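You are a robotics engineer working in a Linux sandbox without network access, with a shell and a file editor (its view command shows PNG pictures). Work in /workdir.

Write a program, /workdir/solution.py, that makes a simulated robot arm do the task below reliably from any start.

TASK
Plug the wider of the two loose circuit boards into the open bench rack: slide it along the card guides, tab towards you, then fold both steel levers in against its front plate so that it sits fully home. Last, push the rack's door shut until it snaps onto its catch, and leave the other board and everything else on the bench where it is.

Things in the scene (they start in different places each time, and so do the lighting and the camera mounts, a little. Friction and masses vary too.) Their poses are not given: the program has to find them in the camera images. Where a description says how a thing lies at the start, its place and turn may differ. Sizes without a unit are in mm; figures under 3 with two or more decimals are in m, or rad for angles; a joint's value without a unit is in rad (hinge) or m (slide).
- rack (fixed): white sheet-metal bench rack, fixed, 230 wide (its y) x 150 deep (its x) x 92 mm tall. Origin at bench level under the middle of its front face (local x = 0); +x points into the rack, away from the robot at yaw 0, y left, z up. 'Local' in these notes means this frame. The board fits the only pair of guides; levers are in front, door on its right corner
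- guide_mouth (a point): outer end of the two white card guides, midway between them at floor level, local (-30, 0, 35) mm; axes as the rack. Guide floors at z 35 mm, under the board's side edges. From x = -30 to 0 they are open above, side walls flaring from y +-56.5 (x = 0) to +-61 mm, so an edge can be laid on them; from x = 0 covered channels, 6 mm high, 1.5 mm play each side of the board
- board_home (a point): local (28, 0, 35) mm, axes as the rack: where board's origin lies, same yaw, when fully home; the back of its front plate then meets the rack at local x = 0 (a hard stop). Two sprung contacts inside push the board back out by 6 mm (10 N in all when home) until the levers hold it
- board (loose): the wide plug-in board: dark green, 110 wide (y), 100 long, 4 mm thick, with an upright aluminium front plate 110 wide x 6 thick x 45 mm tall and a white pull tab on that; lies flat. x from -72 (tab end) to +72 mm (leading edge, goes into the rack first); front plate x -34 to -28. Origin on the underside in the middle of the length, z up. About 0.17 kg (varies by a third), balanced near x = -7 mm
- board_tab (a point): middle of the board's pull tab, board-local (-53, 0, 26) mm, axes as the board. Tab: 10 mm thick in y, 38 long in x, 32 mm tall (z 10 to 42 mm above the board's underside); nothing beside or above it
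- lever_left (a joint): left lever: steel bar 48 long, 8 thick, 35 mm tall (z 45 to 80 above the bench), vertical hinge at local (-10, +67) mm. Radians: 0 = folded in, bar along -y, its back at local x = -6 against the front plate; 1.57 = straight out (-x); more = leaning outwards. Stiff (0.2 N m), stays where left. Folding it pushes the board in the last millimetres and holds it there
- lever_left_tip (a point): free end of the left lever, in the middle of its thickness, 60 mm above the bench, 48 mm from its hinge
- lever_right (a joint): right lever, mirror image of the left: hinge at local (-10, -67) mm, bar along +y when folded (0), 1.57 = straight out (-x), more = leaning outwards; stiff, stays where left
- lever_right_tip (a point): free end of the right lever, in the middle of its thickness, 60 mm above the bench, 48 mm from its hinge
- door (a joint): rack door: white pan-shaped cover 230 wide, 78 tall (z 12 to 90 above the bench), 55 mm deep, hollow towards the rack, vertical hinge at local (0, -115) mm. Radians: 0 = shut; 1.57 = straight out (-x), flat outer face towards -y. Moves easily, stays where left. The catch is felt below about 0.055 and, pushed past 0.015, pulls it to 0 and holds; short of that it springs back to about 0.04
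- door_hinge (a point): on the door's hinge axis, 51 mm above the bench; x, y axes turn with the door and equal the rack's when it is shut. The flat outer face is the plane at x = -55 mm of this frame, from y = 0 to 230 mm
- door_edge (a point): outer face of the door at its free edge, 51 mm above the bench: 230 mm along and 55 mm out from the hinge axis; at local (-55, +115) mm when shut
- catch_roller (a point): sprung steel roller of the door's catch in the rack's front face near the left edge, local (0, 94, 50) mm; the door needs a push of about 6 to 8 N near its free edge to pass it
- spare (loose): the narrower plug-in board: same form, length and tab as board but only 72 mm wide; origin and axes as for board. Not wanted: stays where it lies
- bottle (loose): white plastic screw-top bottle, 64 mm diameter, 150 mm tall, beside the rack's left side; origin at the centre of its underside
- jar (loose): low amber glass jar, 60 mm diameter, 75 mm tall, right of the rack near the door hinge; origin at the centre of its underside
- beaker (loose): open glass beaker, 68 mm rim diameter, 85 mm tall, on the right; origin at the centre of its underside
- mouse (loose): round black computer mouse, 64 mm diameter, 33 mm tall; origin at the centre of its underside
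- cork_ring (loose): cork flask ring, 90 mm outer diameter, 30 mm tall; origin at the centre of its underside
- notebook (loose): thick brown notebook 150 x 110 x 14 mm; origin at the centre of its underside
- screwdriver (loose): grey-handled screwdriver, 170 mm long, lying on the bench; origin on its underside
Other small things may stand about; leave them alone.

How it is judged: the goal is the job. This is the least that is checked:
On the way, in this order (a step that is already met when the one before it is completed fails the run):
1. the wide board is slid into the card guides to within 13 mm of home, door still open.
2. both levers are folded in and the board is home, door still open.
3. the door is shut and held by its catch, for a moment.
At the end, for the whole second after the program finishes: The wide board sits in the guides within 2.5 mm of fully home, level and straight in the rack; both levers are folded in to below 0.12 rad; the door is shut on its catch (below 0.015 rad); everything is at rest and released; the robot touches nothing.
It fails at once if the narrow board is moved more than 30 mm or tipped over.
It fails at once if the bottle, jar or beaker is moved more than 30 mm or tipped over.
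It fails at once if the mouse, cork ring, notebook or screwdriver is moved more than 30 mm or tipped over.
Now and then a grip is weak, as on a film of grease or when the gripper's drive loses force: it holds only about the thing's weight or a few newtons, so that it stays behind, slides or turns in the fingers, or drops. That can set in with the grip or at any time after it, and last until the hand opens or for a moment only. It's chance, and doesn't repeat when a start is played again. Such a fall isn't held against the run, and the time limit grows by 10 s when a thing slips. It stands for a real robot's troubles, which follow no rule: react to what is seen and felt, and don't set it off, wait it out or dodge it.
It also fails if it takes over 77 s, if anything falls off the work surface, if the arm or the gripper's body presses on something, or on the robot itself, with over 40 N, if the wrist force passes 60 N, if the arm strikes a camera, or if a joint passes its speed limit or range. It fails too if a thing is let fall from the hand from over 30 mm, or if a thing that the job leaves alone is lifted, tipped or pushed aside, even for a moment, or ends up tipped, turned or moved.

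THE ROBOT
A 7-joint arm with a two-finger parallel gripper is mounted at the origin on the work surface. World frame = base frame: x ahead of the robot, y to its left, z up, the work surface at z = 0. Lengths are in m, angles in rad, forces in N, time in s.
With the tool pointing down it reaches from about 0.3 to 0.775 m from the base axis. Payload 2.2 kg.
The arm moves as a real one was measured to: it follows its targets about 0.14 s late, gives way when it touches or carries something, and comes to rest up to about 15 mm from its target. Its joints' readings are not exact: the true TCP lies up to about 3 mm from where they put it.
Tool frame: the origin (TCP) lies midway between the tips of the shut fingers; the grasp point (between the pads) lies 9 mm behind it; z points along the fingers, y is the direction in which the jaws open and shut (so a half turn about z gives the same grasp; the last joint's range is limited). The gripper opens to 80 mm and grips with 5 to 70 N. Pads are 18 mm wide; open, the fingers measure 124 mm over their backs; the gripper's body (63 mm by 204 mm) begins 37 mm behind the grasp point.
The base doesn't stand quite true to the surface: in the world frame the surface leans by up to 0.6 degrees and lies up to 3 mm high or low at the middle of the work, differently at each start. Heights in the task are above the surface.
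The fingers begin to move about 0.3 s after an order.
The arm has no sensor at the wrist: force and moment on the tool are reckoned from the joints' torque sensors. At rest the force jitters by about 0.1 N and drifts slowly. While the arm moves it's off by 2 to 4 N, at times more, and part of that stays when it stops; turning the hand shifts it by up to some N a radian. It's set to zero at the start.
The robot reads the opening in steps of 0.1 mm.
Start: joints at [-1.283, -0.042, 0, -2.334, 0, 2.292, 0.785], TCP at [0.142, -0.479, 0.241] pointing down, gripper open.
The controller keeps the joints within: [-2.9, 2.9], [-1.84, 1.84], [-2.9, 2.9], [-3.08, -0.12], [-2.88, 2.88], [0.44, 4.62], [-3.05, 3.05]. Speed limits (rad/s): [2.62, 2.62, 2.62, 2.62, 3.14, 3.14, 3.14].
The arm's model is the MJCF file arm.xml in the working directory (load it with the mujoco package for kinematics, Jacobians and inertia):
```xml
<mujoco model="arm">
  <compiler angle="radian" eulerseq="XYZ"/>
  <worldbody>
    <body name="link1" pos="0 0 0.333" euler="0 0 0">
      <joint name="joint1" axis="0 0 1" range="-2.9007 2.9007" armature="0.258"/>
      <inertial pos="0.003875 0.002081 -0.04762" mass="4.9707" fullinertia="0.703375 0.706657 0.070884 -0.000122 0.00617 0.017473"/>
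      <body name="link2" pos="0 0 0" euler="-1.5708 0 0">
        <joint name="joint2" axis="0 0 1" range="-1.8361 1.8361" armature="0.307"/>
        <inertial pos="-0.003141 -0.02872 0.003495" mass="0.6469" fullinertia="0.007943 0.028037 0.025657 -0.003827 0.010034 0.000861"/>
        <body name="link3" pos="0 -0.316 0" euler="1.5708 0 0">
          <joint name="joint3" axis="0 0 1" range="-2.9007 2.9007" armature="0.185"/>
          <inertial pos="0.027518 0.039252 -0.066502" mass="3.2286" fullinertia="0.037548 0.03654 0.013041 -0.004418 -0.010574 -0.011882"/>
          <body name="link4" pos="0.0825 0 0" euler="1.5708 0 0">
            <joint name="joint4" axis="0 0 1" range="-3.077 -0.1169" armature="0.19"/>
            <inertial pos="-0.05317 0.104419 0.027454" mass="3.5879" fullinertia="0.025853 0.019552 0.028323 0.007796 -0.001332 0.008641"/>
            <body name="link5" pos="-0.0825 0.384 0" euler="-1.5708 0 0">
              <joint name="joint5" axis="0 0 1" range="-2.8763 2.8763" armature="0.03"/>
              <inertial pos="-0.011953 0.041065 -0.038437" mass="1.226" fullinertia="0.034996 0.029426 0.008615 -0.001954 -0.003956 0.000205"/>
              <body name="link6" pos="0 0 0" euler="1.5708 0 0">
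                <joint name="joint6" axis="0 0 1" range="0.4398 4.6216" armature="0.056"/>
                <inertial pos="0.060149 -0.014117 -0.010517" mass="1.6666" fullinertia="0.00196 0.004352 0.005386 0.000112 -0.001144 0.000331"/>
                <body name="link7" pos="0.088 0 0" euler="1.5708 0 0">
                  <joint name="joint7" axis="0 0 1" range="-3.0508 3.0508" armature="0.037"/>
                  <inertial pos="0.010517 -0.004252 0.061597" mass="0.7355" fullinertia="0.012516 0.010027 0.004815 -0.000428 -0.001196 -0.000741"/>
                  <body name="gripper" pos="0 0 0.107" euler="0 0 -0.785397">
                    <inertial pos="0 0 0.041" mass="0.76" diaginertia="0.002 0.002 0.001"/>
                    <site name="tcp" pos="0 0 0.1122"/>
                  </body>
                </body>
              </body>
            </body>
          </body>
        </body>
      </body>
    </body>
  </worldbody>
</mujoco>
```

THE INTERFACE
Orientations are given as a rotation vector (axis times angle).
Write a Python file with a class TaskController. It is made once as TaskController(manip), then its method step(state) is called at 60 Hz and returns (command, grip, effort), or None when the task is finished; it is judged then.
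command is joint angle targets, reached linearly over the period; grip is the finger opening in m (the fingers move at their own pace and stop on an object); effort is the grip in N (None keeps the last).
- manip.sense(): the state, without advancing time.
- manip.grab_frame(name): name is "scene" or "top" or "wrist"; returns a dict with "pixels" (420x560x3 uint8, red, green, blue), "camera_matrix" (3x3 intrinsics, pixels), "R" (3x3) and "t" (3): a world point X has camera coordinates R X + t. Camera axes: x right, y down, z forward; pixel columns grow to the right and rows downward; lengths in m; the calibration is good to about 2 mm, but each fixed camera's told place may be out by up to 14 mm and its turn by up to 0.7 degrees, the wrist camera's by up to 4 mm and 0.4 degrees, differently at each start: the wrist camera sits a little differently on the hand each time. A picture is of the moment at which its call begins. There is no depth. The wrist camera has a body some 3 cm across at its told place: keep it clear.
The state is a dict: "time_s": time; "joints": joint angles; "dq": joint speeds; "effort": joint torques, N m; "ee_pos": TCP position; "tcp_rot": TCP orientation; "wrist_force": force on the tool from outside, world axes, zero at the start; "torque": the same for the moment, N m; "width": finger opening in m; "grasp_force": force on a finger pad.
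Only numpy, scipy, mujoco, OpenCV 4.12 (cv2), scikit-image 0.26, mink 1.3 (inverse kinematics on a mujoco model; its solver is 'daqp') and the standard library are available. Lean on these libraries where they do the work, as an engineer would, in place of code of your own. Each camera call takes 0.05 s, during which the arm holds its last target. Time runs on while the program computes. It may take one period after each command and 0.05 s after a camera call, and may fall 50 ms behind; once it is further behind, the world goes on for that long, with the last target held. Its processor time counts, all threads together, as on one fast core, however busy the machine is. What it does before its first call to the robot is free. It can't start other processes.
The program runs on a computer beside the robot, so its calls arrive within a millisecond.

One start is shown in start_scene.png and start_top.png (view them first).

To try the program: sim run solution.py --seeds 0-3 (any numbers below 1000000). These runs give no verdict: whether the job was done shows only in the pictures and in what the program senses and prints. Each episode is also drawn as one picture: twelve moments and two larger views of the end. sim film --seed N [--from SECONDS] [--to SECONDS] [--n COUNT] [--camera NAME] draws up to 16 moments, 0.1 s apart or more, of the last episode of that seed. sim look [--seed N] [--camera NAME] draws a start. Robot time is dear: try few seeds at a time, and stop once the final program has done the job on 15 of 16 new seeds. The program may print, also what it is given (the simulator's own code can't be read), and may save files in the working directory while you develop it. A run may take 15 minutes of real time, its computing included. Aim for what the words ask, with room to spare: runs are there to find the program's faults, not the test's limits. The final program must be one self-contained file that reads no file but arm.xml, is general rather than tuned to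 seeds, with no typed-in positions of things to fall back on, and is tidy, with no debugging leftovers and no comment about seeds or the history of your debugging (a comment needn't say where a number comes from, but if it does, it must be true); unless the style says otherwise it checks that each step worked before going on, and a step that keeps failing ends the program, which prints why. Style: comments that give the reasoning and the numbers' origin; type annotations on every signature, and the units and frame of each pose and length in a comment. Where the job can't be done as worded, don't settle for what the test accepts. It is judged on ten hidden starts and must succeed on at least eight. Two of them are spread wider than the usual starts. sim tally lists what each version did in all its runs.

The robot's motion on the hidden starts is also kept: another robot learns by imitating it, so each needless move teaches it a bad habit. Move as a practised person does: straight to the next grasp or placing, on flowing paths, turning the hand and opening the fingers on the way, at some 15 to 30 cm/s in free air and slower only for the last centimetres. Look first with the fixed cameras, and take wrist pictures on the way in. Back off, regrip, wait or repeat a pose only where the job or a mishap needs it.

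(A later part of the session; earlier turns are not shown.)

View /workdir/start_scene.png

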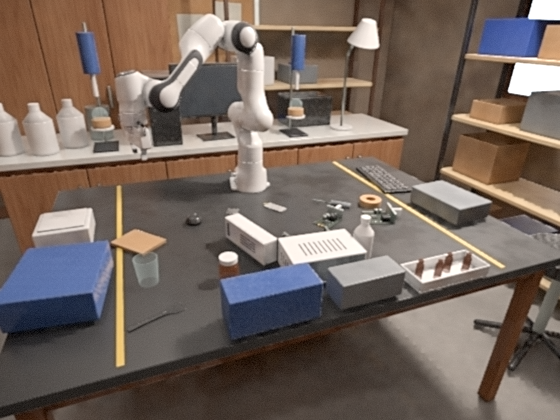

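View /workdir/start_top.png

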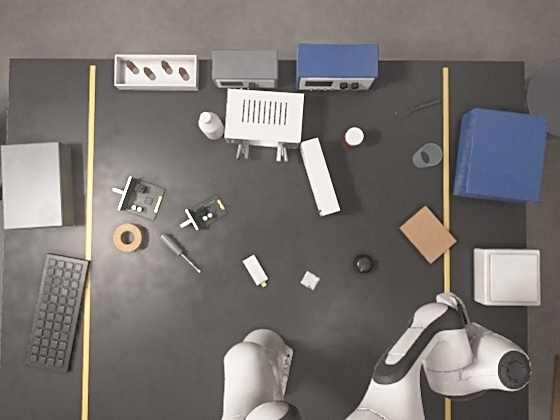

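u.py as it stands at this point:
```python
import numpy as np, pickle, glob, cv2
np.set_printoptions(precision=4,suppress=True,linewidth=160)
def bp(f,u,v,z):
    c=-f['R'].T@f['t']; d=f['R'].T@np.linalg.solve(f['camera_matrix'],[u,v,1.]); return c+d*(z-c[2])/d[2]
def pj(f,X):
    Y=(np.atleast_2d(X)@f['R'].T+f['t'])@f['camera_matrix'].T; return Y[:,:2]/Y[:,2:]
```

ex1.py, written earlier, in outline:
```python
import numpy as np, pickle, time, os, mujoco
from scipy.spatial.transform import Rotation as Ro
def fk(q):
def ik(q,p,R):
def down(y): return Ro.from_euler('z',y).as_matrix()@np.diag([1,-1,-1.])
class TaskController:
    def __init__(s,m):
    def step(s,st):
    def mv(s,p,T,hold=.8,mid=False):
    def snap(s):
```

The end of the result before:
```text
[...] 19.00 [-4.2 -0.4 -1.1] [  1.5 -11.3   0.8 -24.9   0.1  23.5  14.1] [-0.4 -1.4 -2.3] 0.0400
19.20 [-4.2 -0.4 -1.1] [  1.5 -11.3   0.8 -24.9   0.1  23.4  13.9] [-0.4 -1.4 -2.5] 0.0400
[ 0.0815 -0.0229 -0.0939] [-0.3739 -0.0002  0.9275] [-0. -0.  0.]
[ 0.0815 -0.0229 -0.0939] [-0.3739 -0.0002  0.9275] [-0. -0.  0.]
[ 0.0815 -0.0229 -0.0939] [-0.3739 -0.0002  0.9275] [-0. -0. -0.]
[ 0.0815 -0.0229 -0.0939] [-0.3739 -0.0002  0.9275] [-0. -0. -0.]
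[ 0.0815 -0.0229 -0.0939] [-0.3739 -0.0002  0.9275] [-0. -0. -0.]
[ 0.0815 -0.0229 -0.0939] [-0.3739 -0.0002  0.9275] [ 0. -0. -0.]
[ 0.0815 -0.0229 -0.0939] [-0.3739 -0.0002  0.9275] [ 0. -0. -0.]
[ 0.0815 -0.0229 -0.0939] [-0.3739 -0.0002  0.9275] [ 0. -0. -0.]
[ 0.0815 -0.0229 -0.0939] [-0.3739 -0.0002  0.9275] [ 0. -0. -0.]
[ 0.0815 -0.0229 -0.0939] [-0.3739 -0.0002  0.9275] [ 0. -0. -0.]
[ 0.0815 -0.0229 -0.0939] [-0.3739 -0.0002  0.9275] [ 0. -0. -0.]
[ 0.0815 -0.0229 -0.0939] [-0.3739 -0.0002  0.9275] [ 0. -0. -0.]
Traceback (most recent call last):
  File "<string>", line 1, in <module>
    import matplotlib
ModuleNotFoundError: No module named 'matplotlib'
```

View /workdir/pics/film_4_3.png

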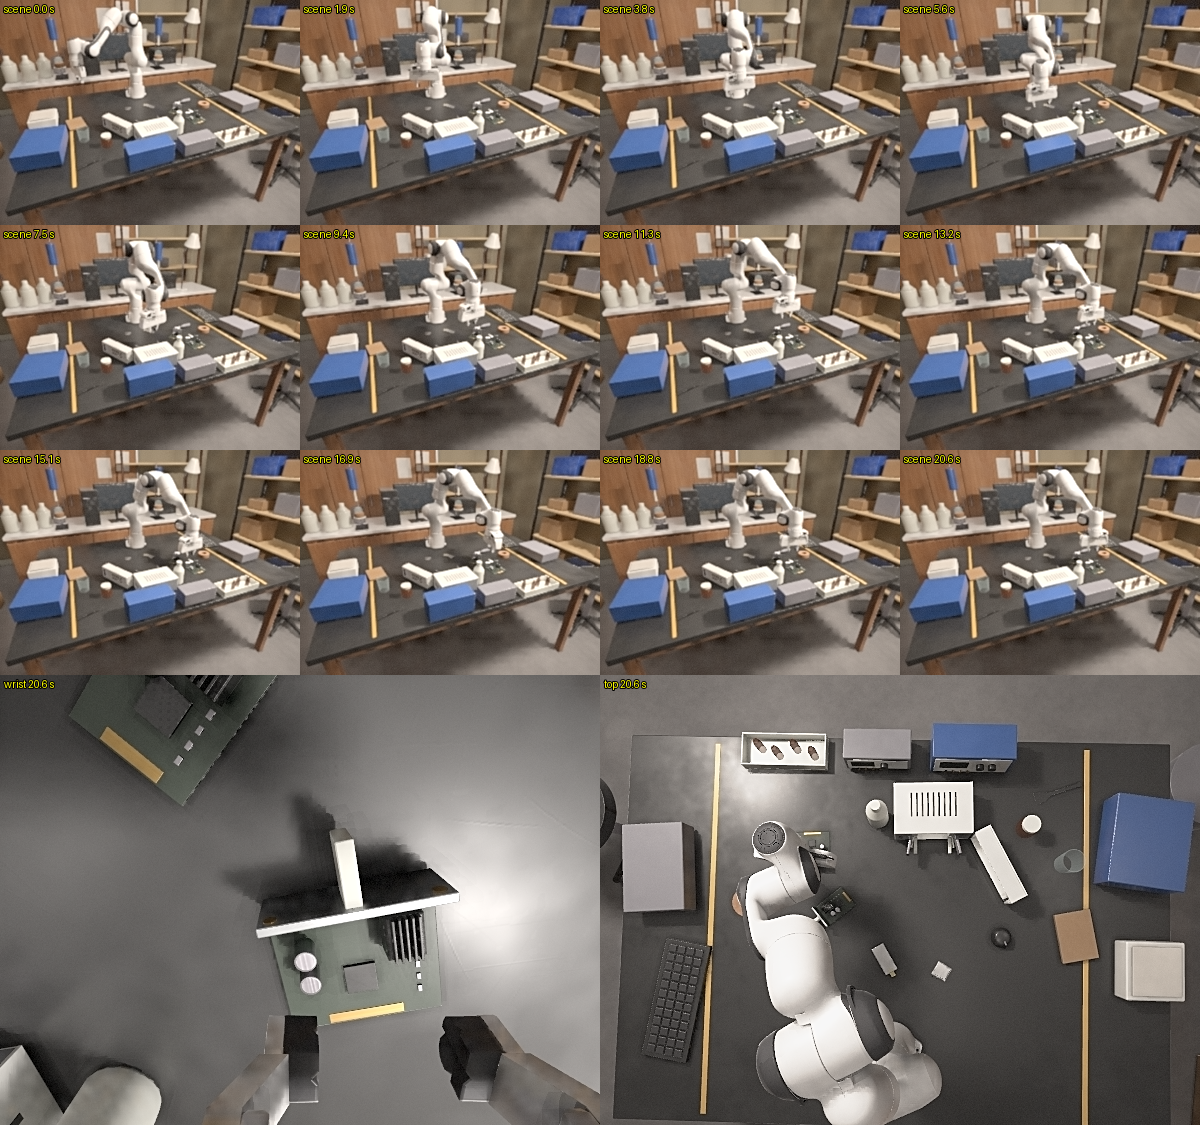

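```bash
cd /workdir; cat > idn.py <<'E'
from u import *
import ex1,mujoco,sys
from scipy.signal import savgol_filter
M,D=ex1.M,ex1.D
log,fr=pickle.load(open(sys.argv[1],'rb'))[:2]
t=np.array([l[0]['time_s'] for l in log]);q=np.array([l[0]['joints'] for l in log]);dq=np.array([l[0]['dq'] for l in log]);qc=np.array([l[1] for l in log]);ef=np.array([l[0]['effort'] for l in log])
ddq=savgol_filter(dq,7,2,deriv=1,delta=1/60,axis=0)
ok=np.ones(len(t),bool)
for i in np.where(np.diff(t)>.02)[0]: ok[max(0,i-4):i+6]=False
Js=[];Ma=[];G=[]
for i in range(len(t)):
    ex1.fk(q[i]);J=np.zeros((6,7));mujoco.mj_jacSite(M,D,J[:3],J[3:],0);Js.append(J)
    D.qvel[:]=dq[i];mujoco.mj_forward(M,D);G.append(D.qfrc_bias.copy());m=np.zeros(7);mujoco.mj_mulM(M,D,m,ddq[i]);Ma.append(m)
Js=np.array(Js);Ma=np.array(Ma);G=np.array(G)
print('eff-g',(ef-G-Ma)[ok].std(0),(ef-G)[ok].std(0),Ma[ok].std(0))
for off in (0,.107,.1122):
 for d in (1,2,3):
  e=np.roll(qc,d,0)-q
  A=[];b=[]
  for i in np.where(ok)[0]:
    J=Js[i].copy();J[:3]+=np.cross(J[3:].T,[0,0,off]).T
    for j in range(7):
        if abs(dq[i,j])<.02: continue
        r=np.zeros(32);r[j]=e[i,j];r[7+j]=-dq[i,j];r[14+j]=-np.sign(dq[i,j]);r[21+j]=1
        r[28]=J[:3,j]@J[:3]@e[i];r[29]=J[3:,j]@J[3:]@e[i];r[30]=-J[:3,j]@J[:3]@dq[i];r[31]=-J[3:,j]@J[3:]@dq[i]
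        A.append(r);b.append(Ma[i,j])
  A=np.array(A);b=np.array(b)
  p0=np.r_[40,30,50,25,35,25,10,4,6,5,5,3,2,1,np.zeros(14),400,15,37,2]
  fix=[0,1,2,3,4,5,6];fre=[k for k in range(32) if k not in fix]
  x=np.linalg.lstsq(A[:,fre],b-A[:,fix]@p0[fix],rcond=None)[0]
  print(off,d,(A[:,fre]@x+A[:,fix]@p0[fix]-b).std(),x.round(2))
E
python idn.py data/ex1.pkl
```

```text
eff-g [0.6016 1.2618 0.6078 0.8751 0.1344 0.4389 0.3376] [0.9708 1.448  0.8698 0.9165 0.1357 0.4424 0.3427] [0.8213 0.7655 0.6196 0.2675 0.0214 0.0242 0.0522]
0 1 0.1541729993675182 [  6.18   5.59 -12.37   6.99  -0.     2.69   1.37   0.62   1.21   0.26   0.79   0.     0.68   0.41  -0.39   1.15   0.26  -0.46   0.    -0.18  -0.03 311.85
  15.32  30.43   2.11]
0 2 0.15773014808738642 [  5.48   5.54 -15.14   6.85  -0.     2.15   1.13   0.66   1.26   0.37   0.83  -0.     0.76   0.49  -0.36   1.32   0.37  -0.59   0.    -0.25  -0.06 370.38
  21.12  32.23   2.67]
0 3 0.20896024903714244 [  4.4    5.41 -22.24   6.68   0.     1.71   0.93   0.66   1.3    0.51   0.89  -0.     0.81   0.51  -0.36   1.5    0.51  -0.72   0.    -0.31  -0.07 436.18
  23.12  34.39   2.58]
0.107 1 0.11089142845001343 [  6.03   6.27 -11.42   5.72   0.     2.68   1.43   0.58   1.38   0.17   0.83  -0.     0.51   0.39  -0.48   1.18   0.17  -0.4   -0.    -0.04  -0.02 326.86
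  13.85  32.72   1.83]
0.107 2 0.09555414362361533 [  5.2    6.29 -13.8    5.4    0.     2.16   1.2    0.62   1.47   0.27   0.88  -0.     0.57   0.46  -0.45   1.37   0.27  -0.53  -0.    -0.1   -0.04 393.99
  19.19  35.74   2.35]
0.107 3 0.14442166565482195 [  3.96   6.24 -19.97   5.07  -0.     1.71   1.     0.63   1.56   0.39   0.95   0.     0.59   0.49  -0.46   1.59   0.39  -0.66   0.    -0.15  -0.05 473.14
  21.23  39.34   2.29]
0.1122 1 0.11123167768657313 [  6.02   6.3  -11.41   5.65   0.     2.68   1.44   0.57   1.38   0.17   0.83  -0.     0.5    0.39  -0.49   1.18   0.17  -0.39   0.    -0.04  -0.02 326.9
  13.72  32.75   1.81]
0.1122 2 0.0962079430067924 [  5.18   6.33 -13.76   5.32   0.     2.16   1.21   0.62   1.47   0.26   0.88   0.     0.56   0.46  -0.46   1.37   0.26  -0.52  -0.    -0.09  -0.04 394.14
  18.99  35.81   2.32]
0.1122 3 0.1446087204585605 [  3.94   6.28 -19.86   4.98   0.     1.71   1.01   0.63   1.57   0.38   0.95   0.     0.58   0.48  -0.47   1.59   0.38  -0.66   0.    -0.14  -0.05 473.51
  20.99  39.47   2.25]
```

```bash
cd /workdir; mkdir -p looks; time (for s in $(seq 10 49); do p=$(sim look --seed $s --camera top | awk '{print $2}'); cp $p looks/$s.png; done); python -c "
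import cv2,numpy as np
ims=[cv2.imread(f'looks/{i}.png')[60:300,70:470] for i in range(10,50)]
cv2.imwrite('m.png',np.vstack([np.hstack(ims[i:i+5]) for i in range(0,40,5)]))
"
```

View /workdir/m.png

```text

real	1m17.002s
user	0m1.068s
sys	0m0.398s
```

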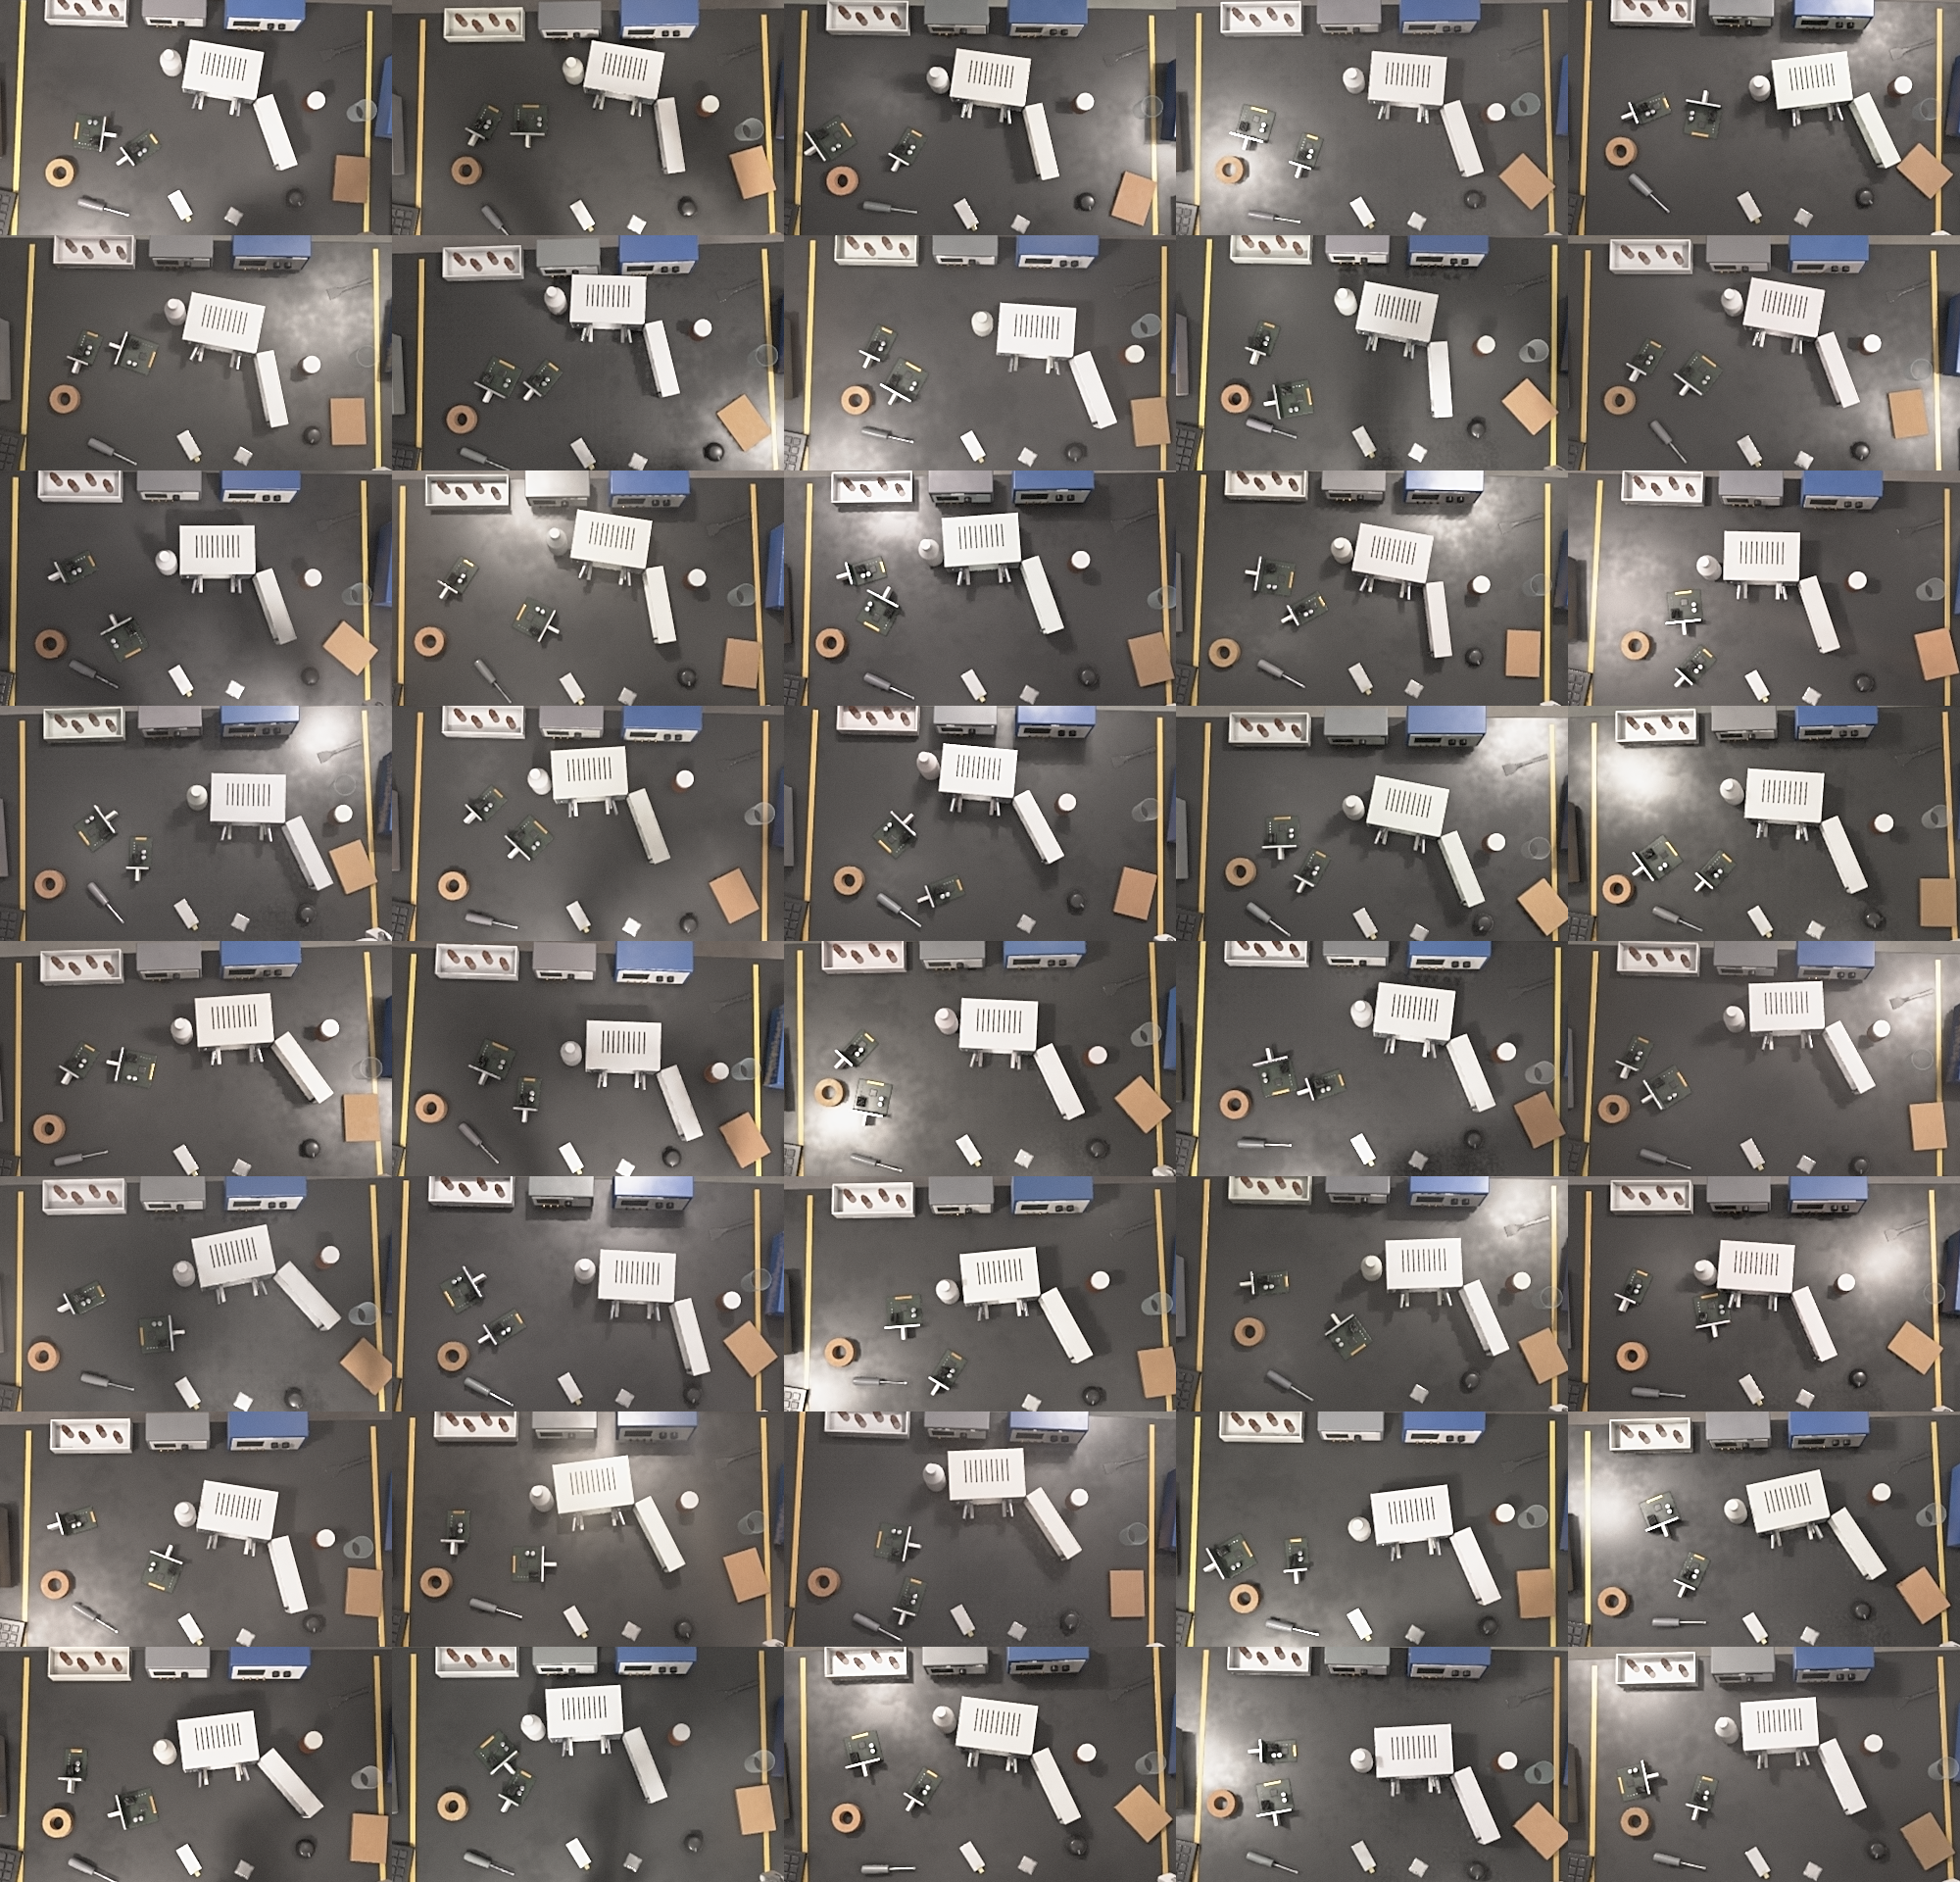

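```bash
cd /workdir; python -c "
from u import *
fs=sorted(glob.glob('data/s_*'))
log,fr=pickle.load(open('data/ex1.pkl','rb'))
ims=[pickle.load(open(p,'rb'))['wrist']['pixels'] for p in fs]+[fr[i]['pixels'] for i in (2,4,5,7)]
cv2.imwrite('m.png',np.vstack([cv2.resize(i[310:420,150:560,::-1],None,fx=3,fy=3,interpolation=cv2.INTER_CUBIC) for i in ims]))
cv2.imwrite('m2.png',np.vstack([cv2.resize(fr[i]['pixels'][:200,:,::-1],None,fx=3,fy=3,interpolation=cv2.INTER_CUBIC) for i in (2,3,4)]))
"
```

View /workdir/m.png

View /workdir/m2.png

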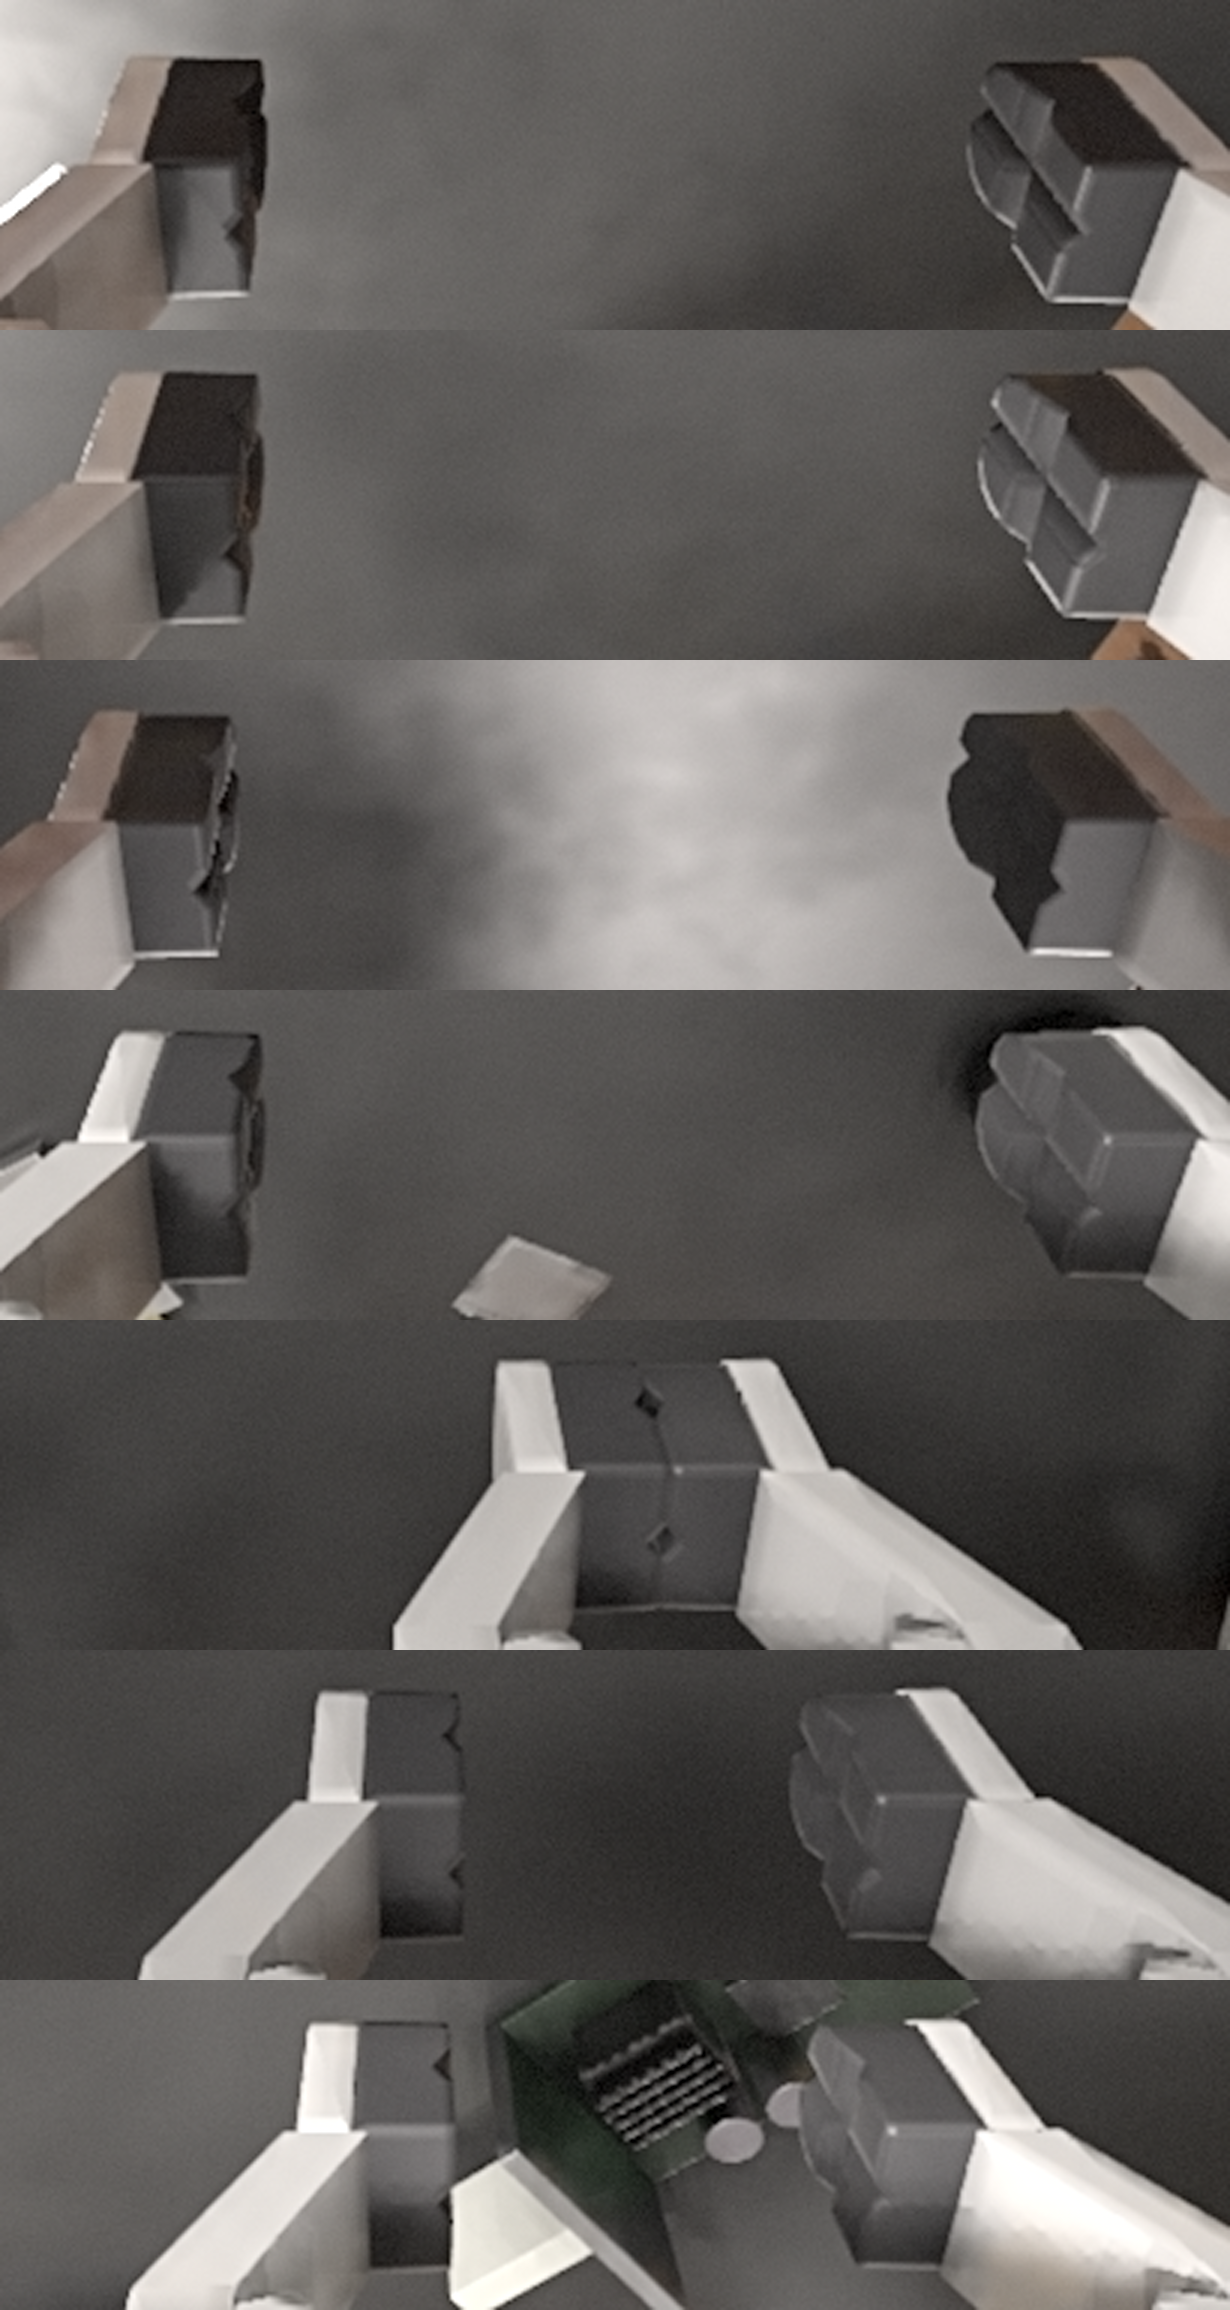

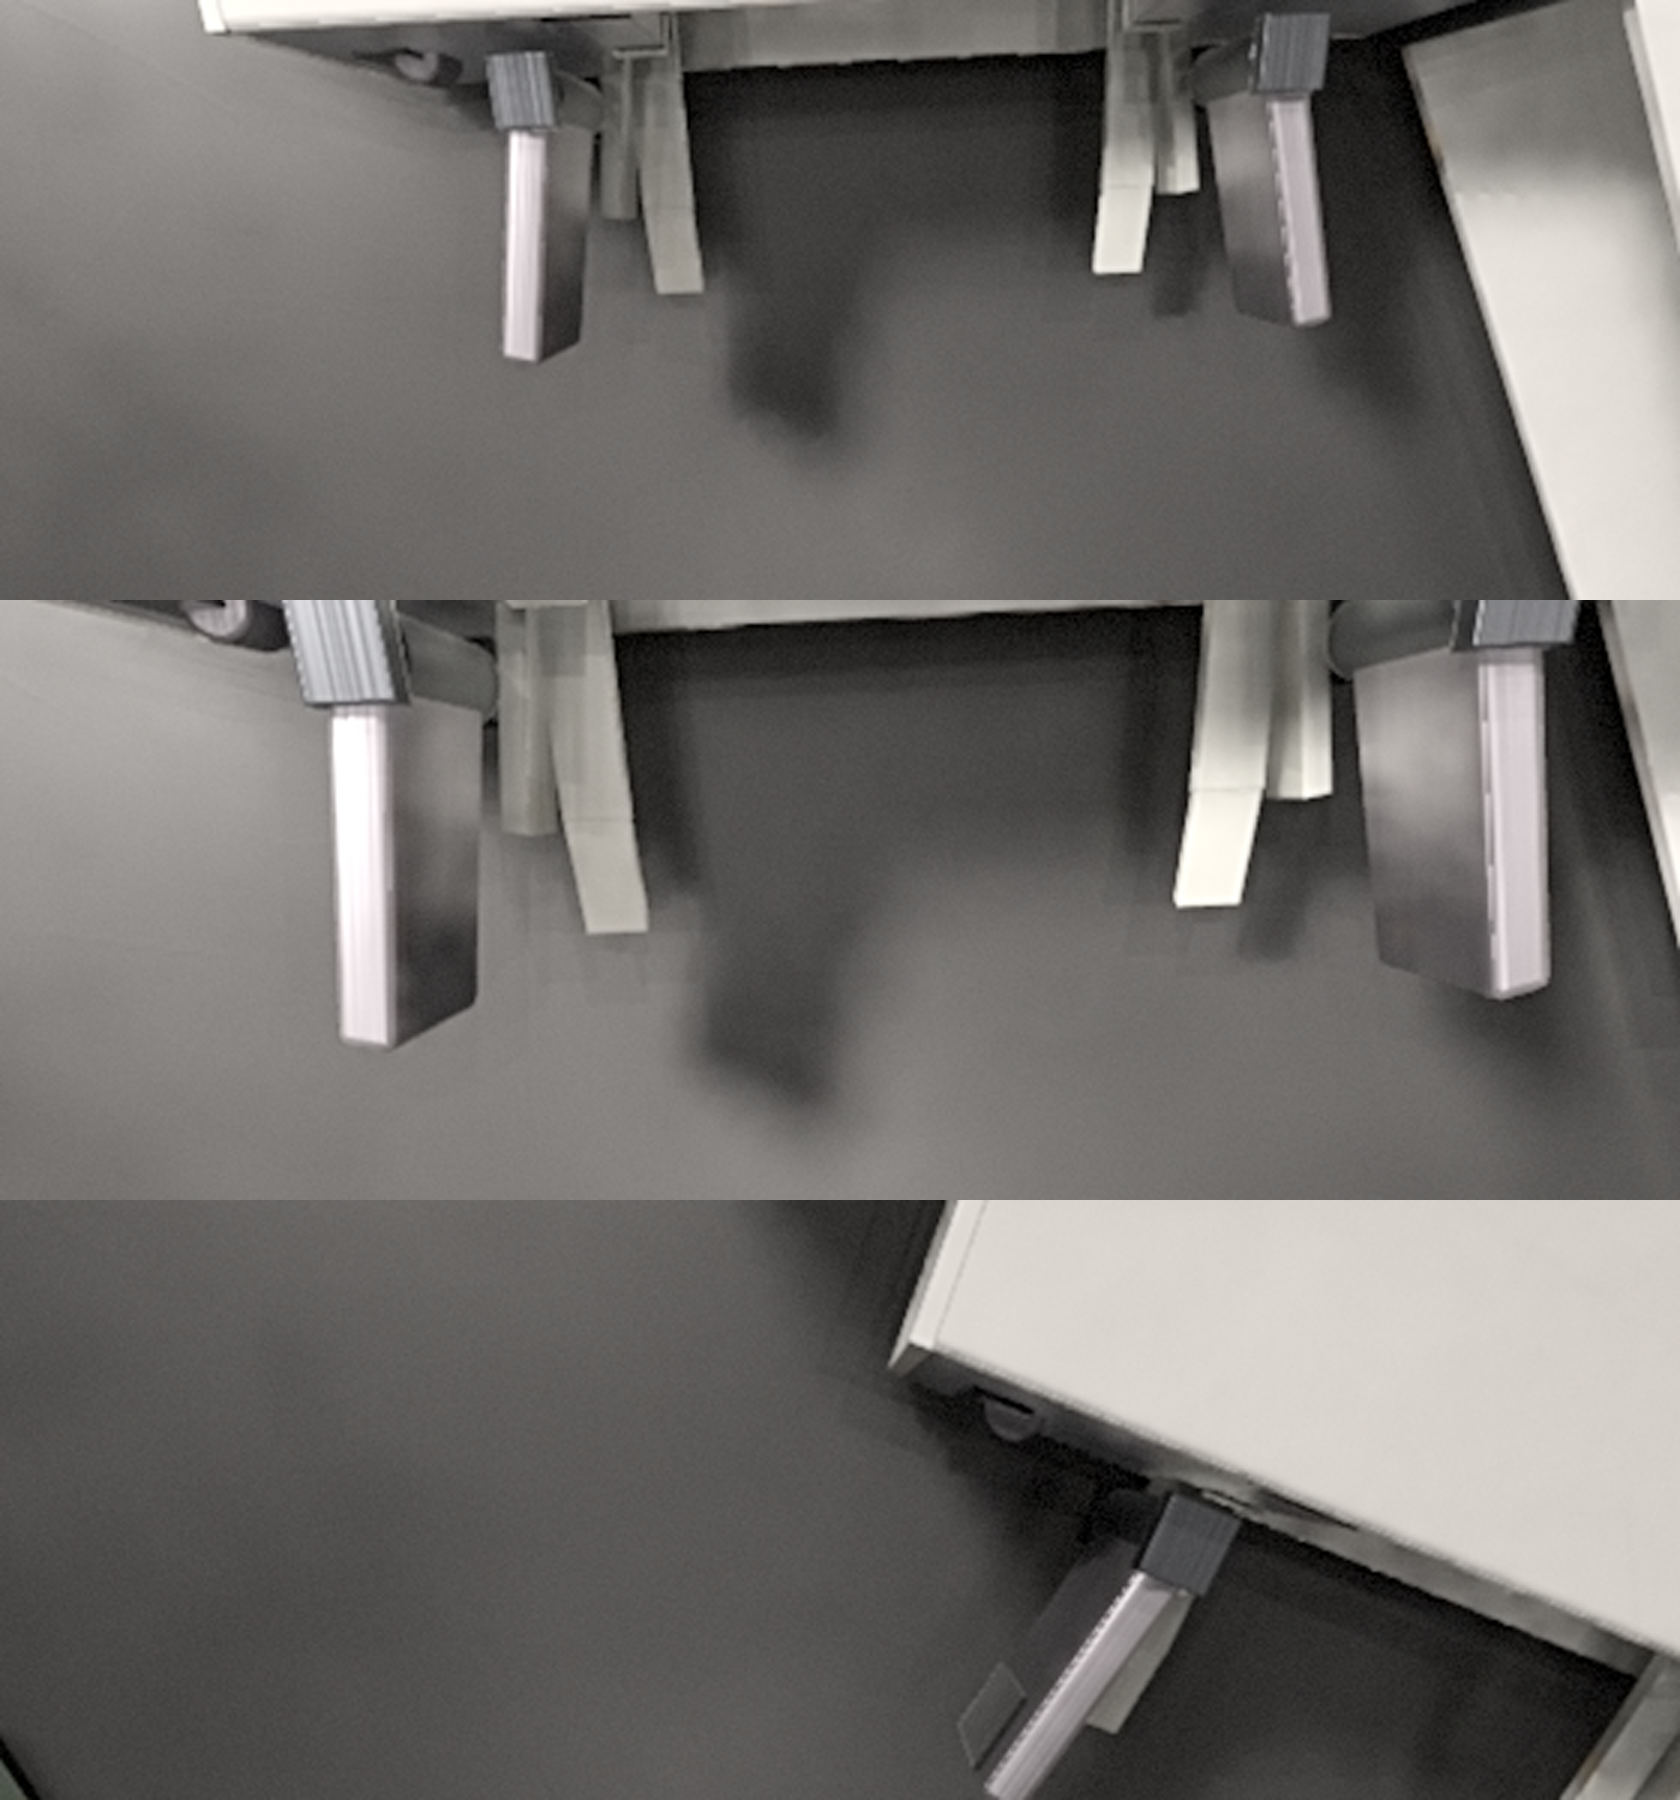

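```bash
cd /workdir; cat > vis0.py <<'E'
import cv2, numpy as np
from scipy.spatial.transform import Rotation
def frame_of(p):
    T=np.eye(4);T[:3,:3]=Rotation.from_euler('ZYX',p[3:6]).as_matrix();T[:3,3]=p[:3];return T
def ortho(f,T,z,xr,yr,s=6):
    xs=np.arange(xr[1],xr[0],-1/s);ys=np.arange(yr[1],yr[0],-1/s)
    X,Y=np.meshgrid(xs,ys,indexing='ij');P=np.stack([X,Y,X*0+z],-1).reshape(-1,3)/1e3@T[:3,:3].T+T[:3,3]
    U=(P@f['R'].T+f['t'])@f['camera_matrix'].T;U=(U[:,:2]/U[:,2:]).astype('f4').reshape(*X.shape,2)
    im=cv2.remap(np.ascontiguousarray(f['pixels'][:,:,::-1]),U,None,cv2.INTER_CUBIC)
    for x in range(xr[0]//10*10+10,xr[1],10):
        r=int((xr[1]-x)*s);im[r,::4]=(0,0,255);cv2.putText(im,str(x),(0,r),0,.4,(0,255,255))
    for y in range(yr[0]//10*10+10,yr[1],10):
        c=int((yr[1]-y)*s);im[::4,c]=(0,0,255);cv2.putText(im,str(y),(c,10),0,.4,(0,255,255))
    return im
E
python -c "
from u import *
from vis0 import *
from scipy.optimize import least_squares
log,fr=pickle.load(open('data/ex1.pkl','rb'))
# board from hand-picked corners in frame 10
f=fr[10]
X=np.array([[-34,55,45],[-34,-55,45],[72,55,4],[72,-55,4],[-72,-5,42]])/1e3
U=np.array([[921,1378],[929,1566],[1092,1346],[1073,1515],[855,1496]])-[560,1260]
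r=least_squares(lambda p:(pj(f,X@frame_of(p)[:3,:3].T+p[:3])-U).ravel(),[.6,.25,0,0,0,0]);print(r.x,r.fun)
cv2.imwrite('m.png',np.hstack([ortho(f,frame_of(r.x),4,(-80,80),(-65,65)),ortho(f,frame_of(r.x),20,(-80,80),(-65,65))]))
# fingers
for i,pts in ((4,[(497,1362),(551,1362),(567,1468),(498,1470),(583,1472),(576,1605),(722,1361),(771,1361),(769,1467),(828,1467),(762,1472),(738,1608)]),(5,[(318,1693),(367,1693),(362,1799),(309,1799),(379,1803),(380,1935),(897,1690),(947,1690),(974,1797),(1032,1797),(966,1802),(931,1938)])):
  f=fr[i];st=f['st'];R=Rotation.from_rotvec(st['tcp_rot']).as_matrix()
  g=dict(f);g['R']=f['R']@R;g['t']=f['R']@st['ee_pos']+f['t']
  c=-g['R'].T@g['t'];o=[]
  for u,v in pts:
    d=g['R'].T@np.linalg.solve(f['camera_matrix'],[150+(u-1)/3,310+(v-330*i-1)/3,1]);o.append(d)
  if i==4:A=o
  else:
    for k,(a,b) in enumerate(zip(A,o)):
      s=np.linalg.lstsq(np.c_[a,-b],[0,(1 if k<6 else -1)*.0198,0],rcond=None)[0];print(k,(c+a*s[0])*1e3)
ims=[cv2.imread(f'looks/{i}.png')[60:300,70:330].astype('f4') for i in (10,13,16,24,32,44,48,26)]
g=[np.clip(128+8*cv2.GaussianBlur(i[...,1]-(i[...,0]+i[...,2])/2,(0,0),1),0,255) for i in ims]
g2=[np.clip(128+8*cv2.GaussianBlur(i[...,1]-i[...,2],(0,0),1),0,255) for i in ims]
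y=[np.clip(128+2*((i[...,1]+i[...,2])/2-i[...,0]),0,255) for i in ims]
cv2.imwrite('m2.png',np.vstack([np.hstack([i.mean(2) for i in ims]),np.hstack(g),np.hstack(g2),np.hstack(y)]))
"
```

View /workdir/m.png

View /workdir/m2.png

```text
[ 0.5803  0.2562 -0.0001  0.0449 -0.0228 -0.011 ] [-1.038  -0.2718  0.2572  0.5431  0.5187 -0.0493 -0.8155  0.1667  1.1205 -0.283 ]
0 [  4.5201 -12.1625  -1.0644]
1 [ 6.617  -6.6434 -3.5923]
2 [  4.7922  -6.7604 -16.6708]
3 [ -1.8766 -12.6274 -10.2316]
4 [  4.0579  -5.1289 -16.4389]
5 [-11.5639  -5.1116 -18.3009]
6 [ 2.9262 13.5124  1.03  ]
7 [ 3.3774 18.8114  0.4855]
8 [  4.8746  12.7532 -16.6245]
9 [  4.4976  18.6554 -16.2435]
10 [  4.0489  12.2483 -16.4274]
11 [-13.3065  11.7874 -17.2296]
[ WARN:0@0.817] global loadsave.cpp:1063 imwrite_ Unsupported depth image for selected encoder is fallbacked to CV_8U.
```

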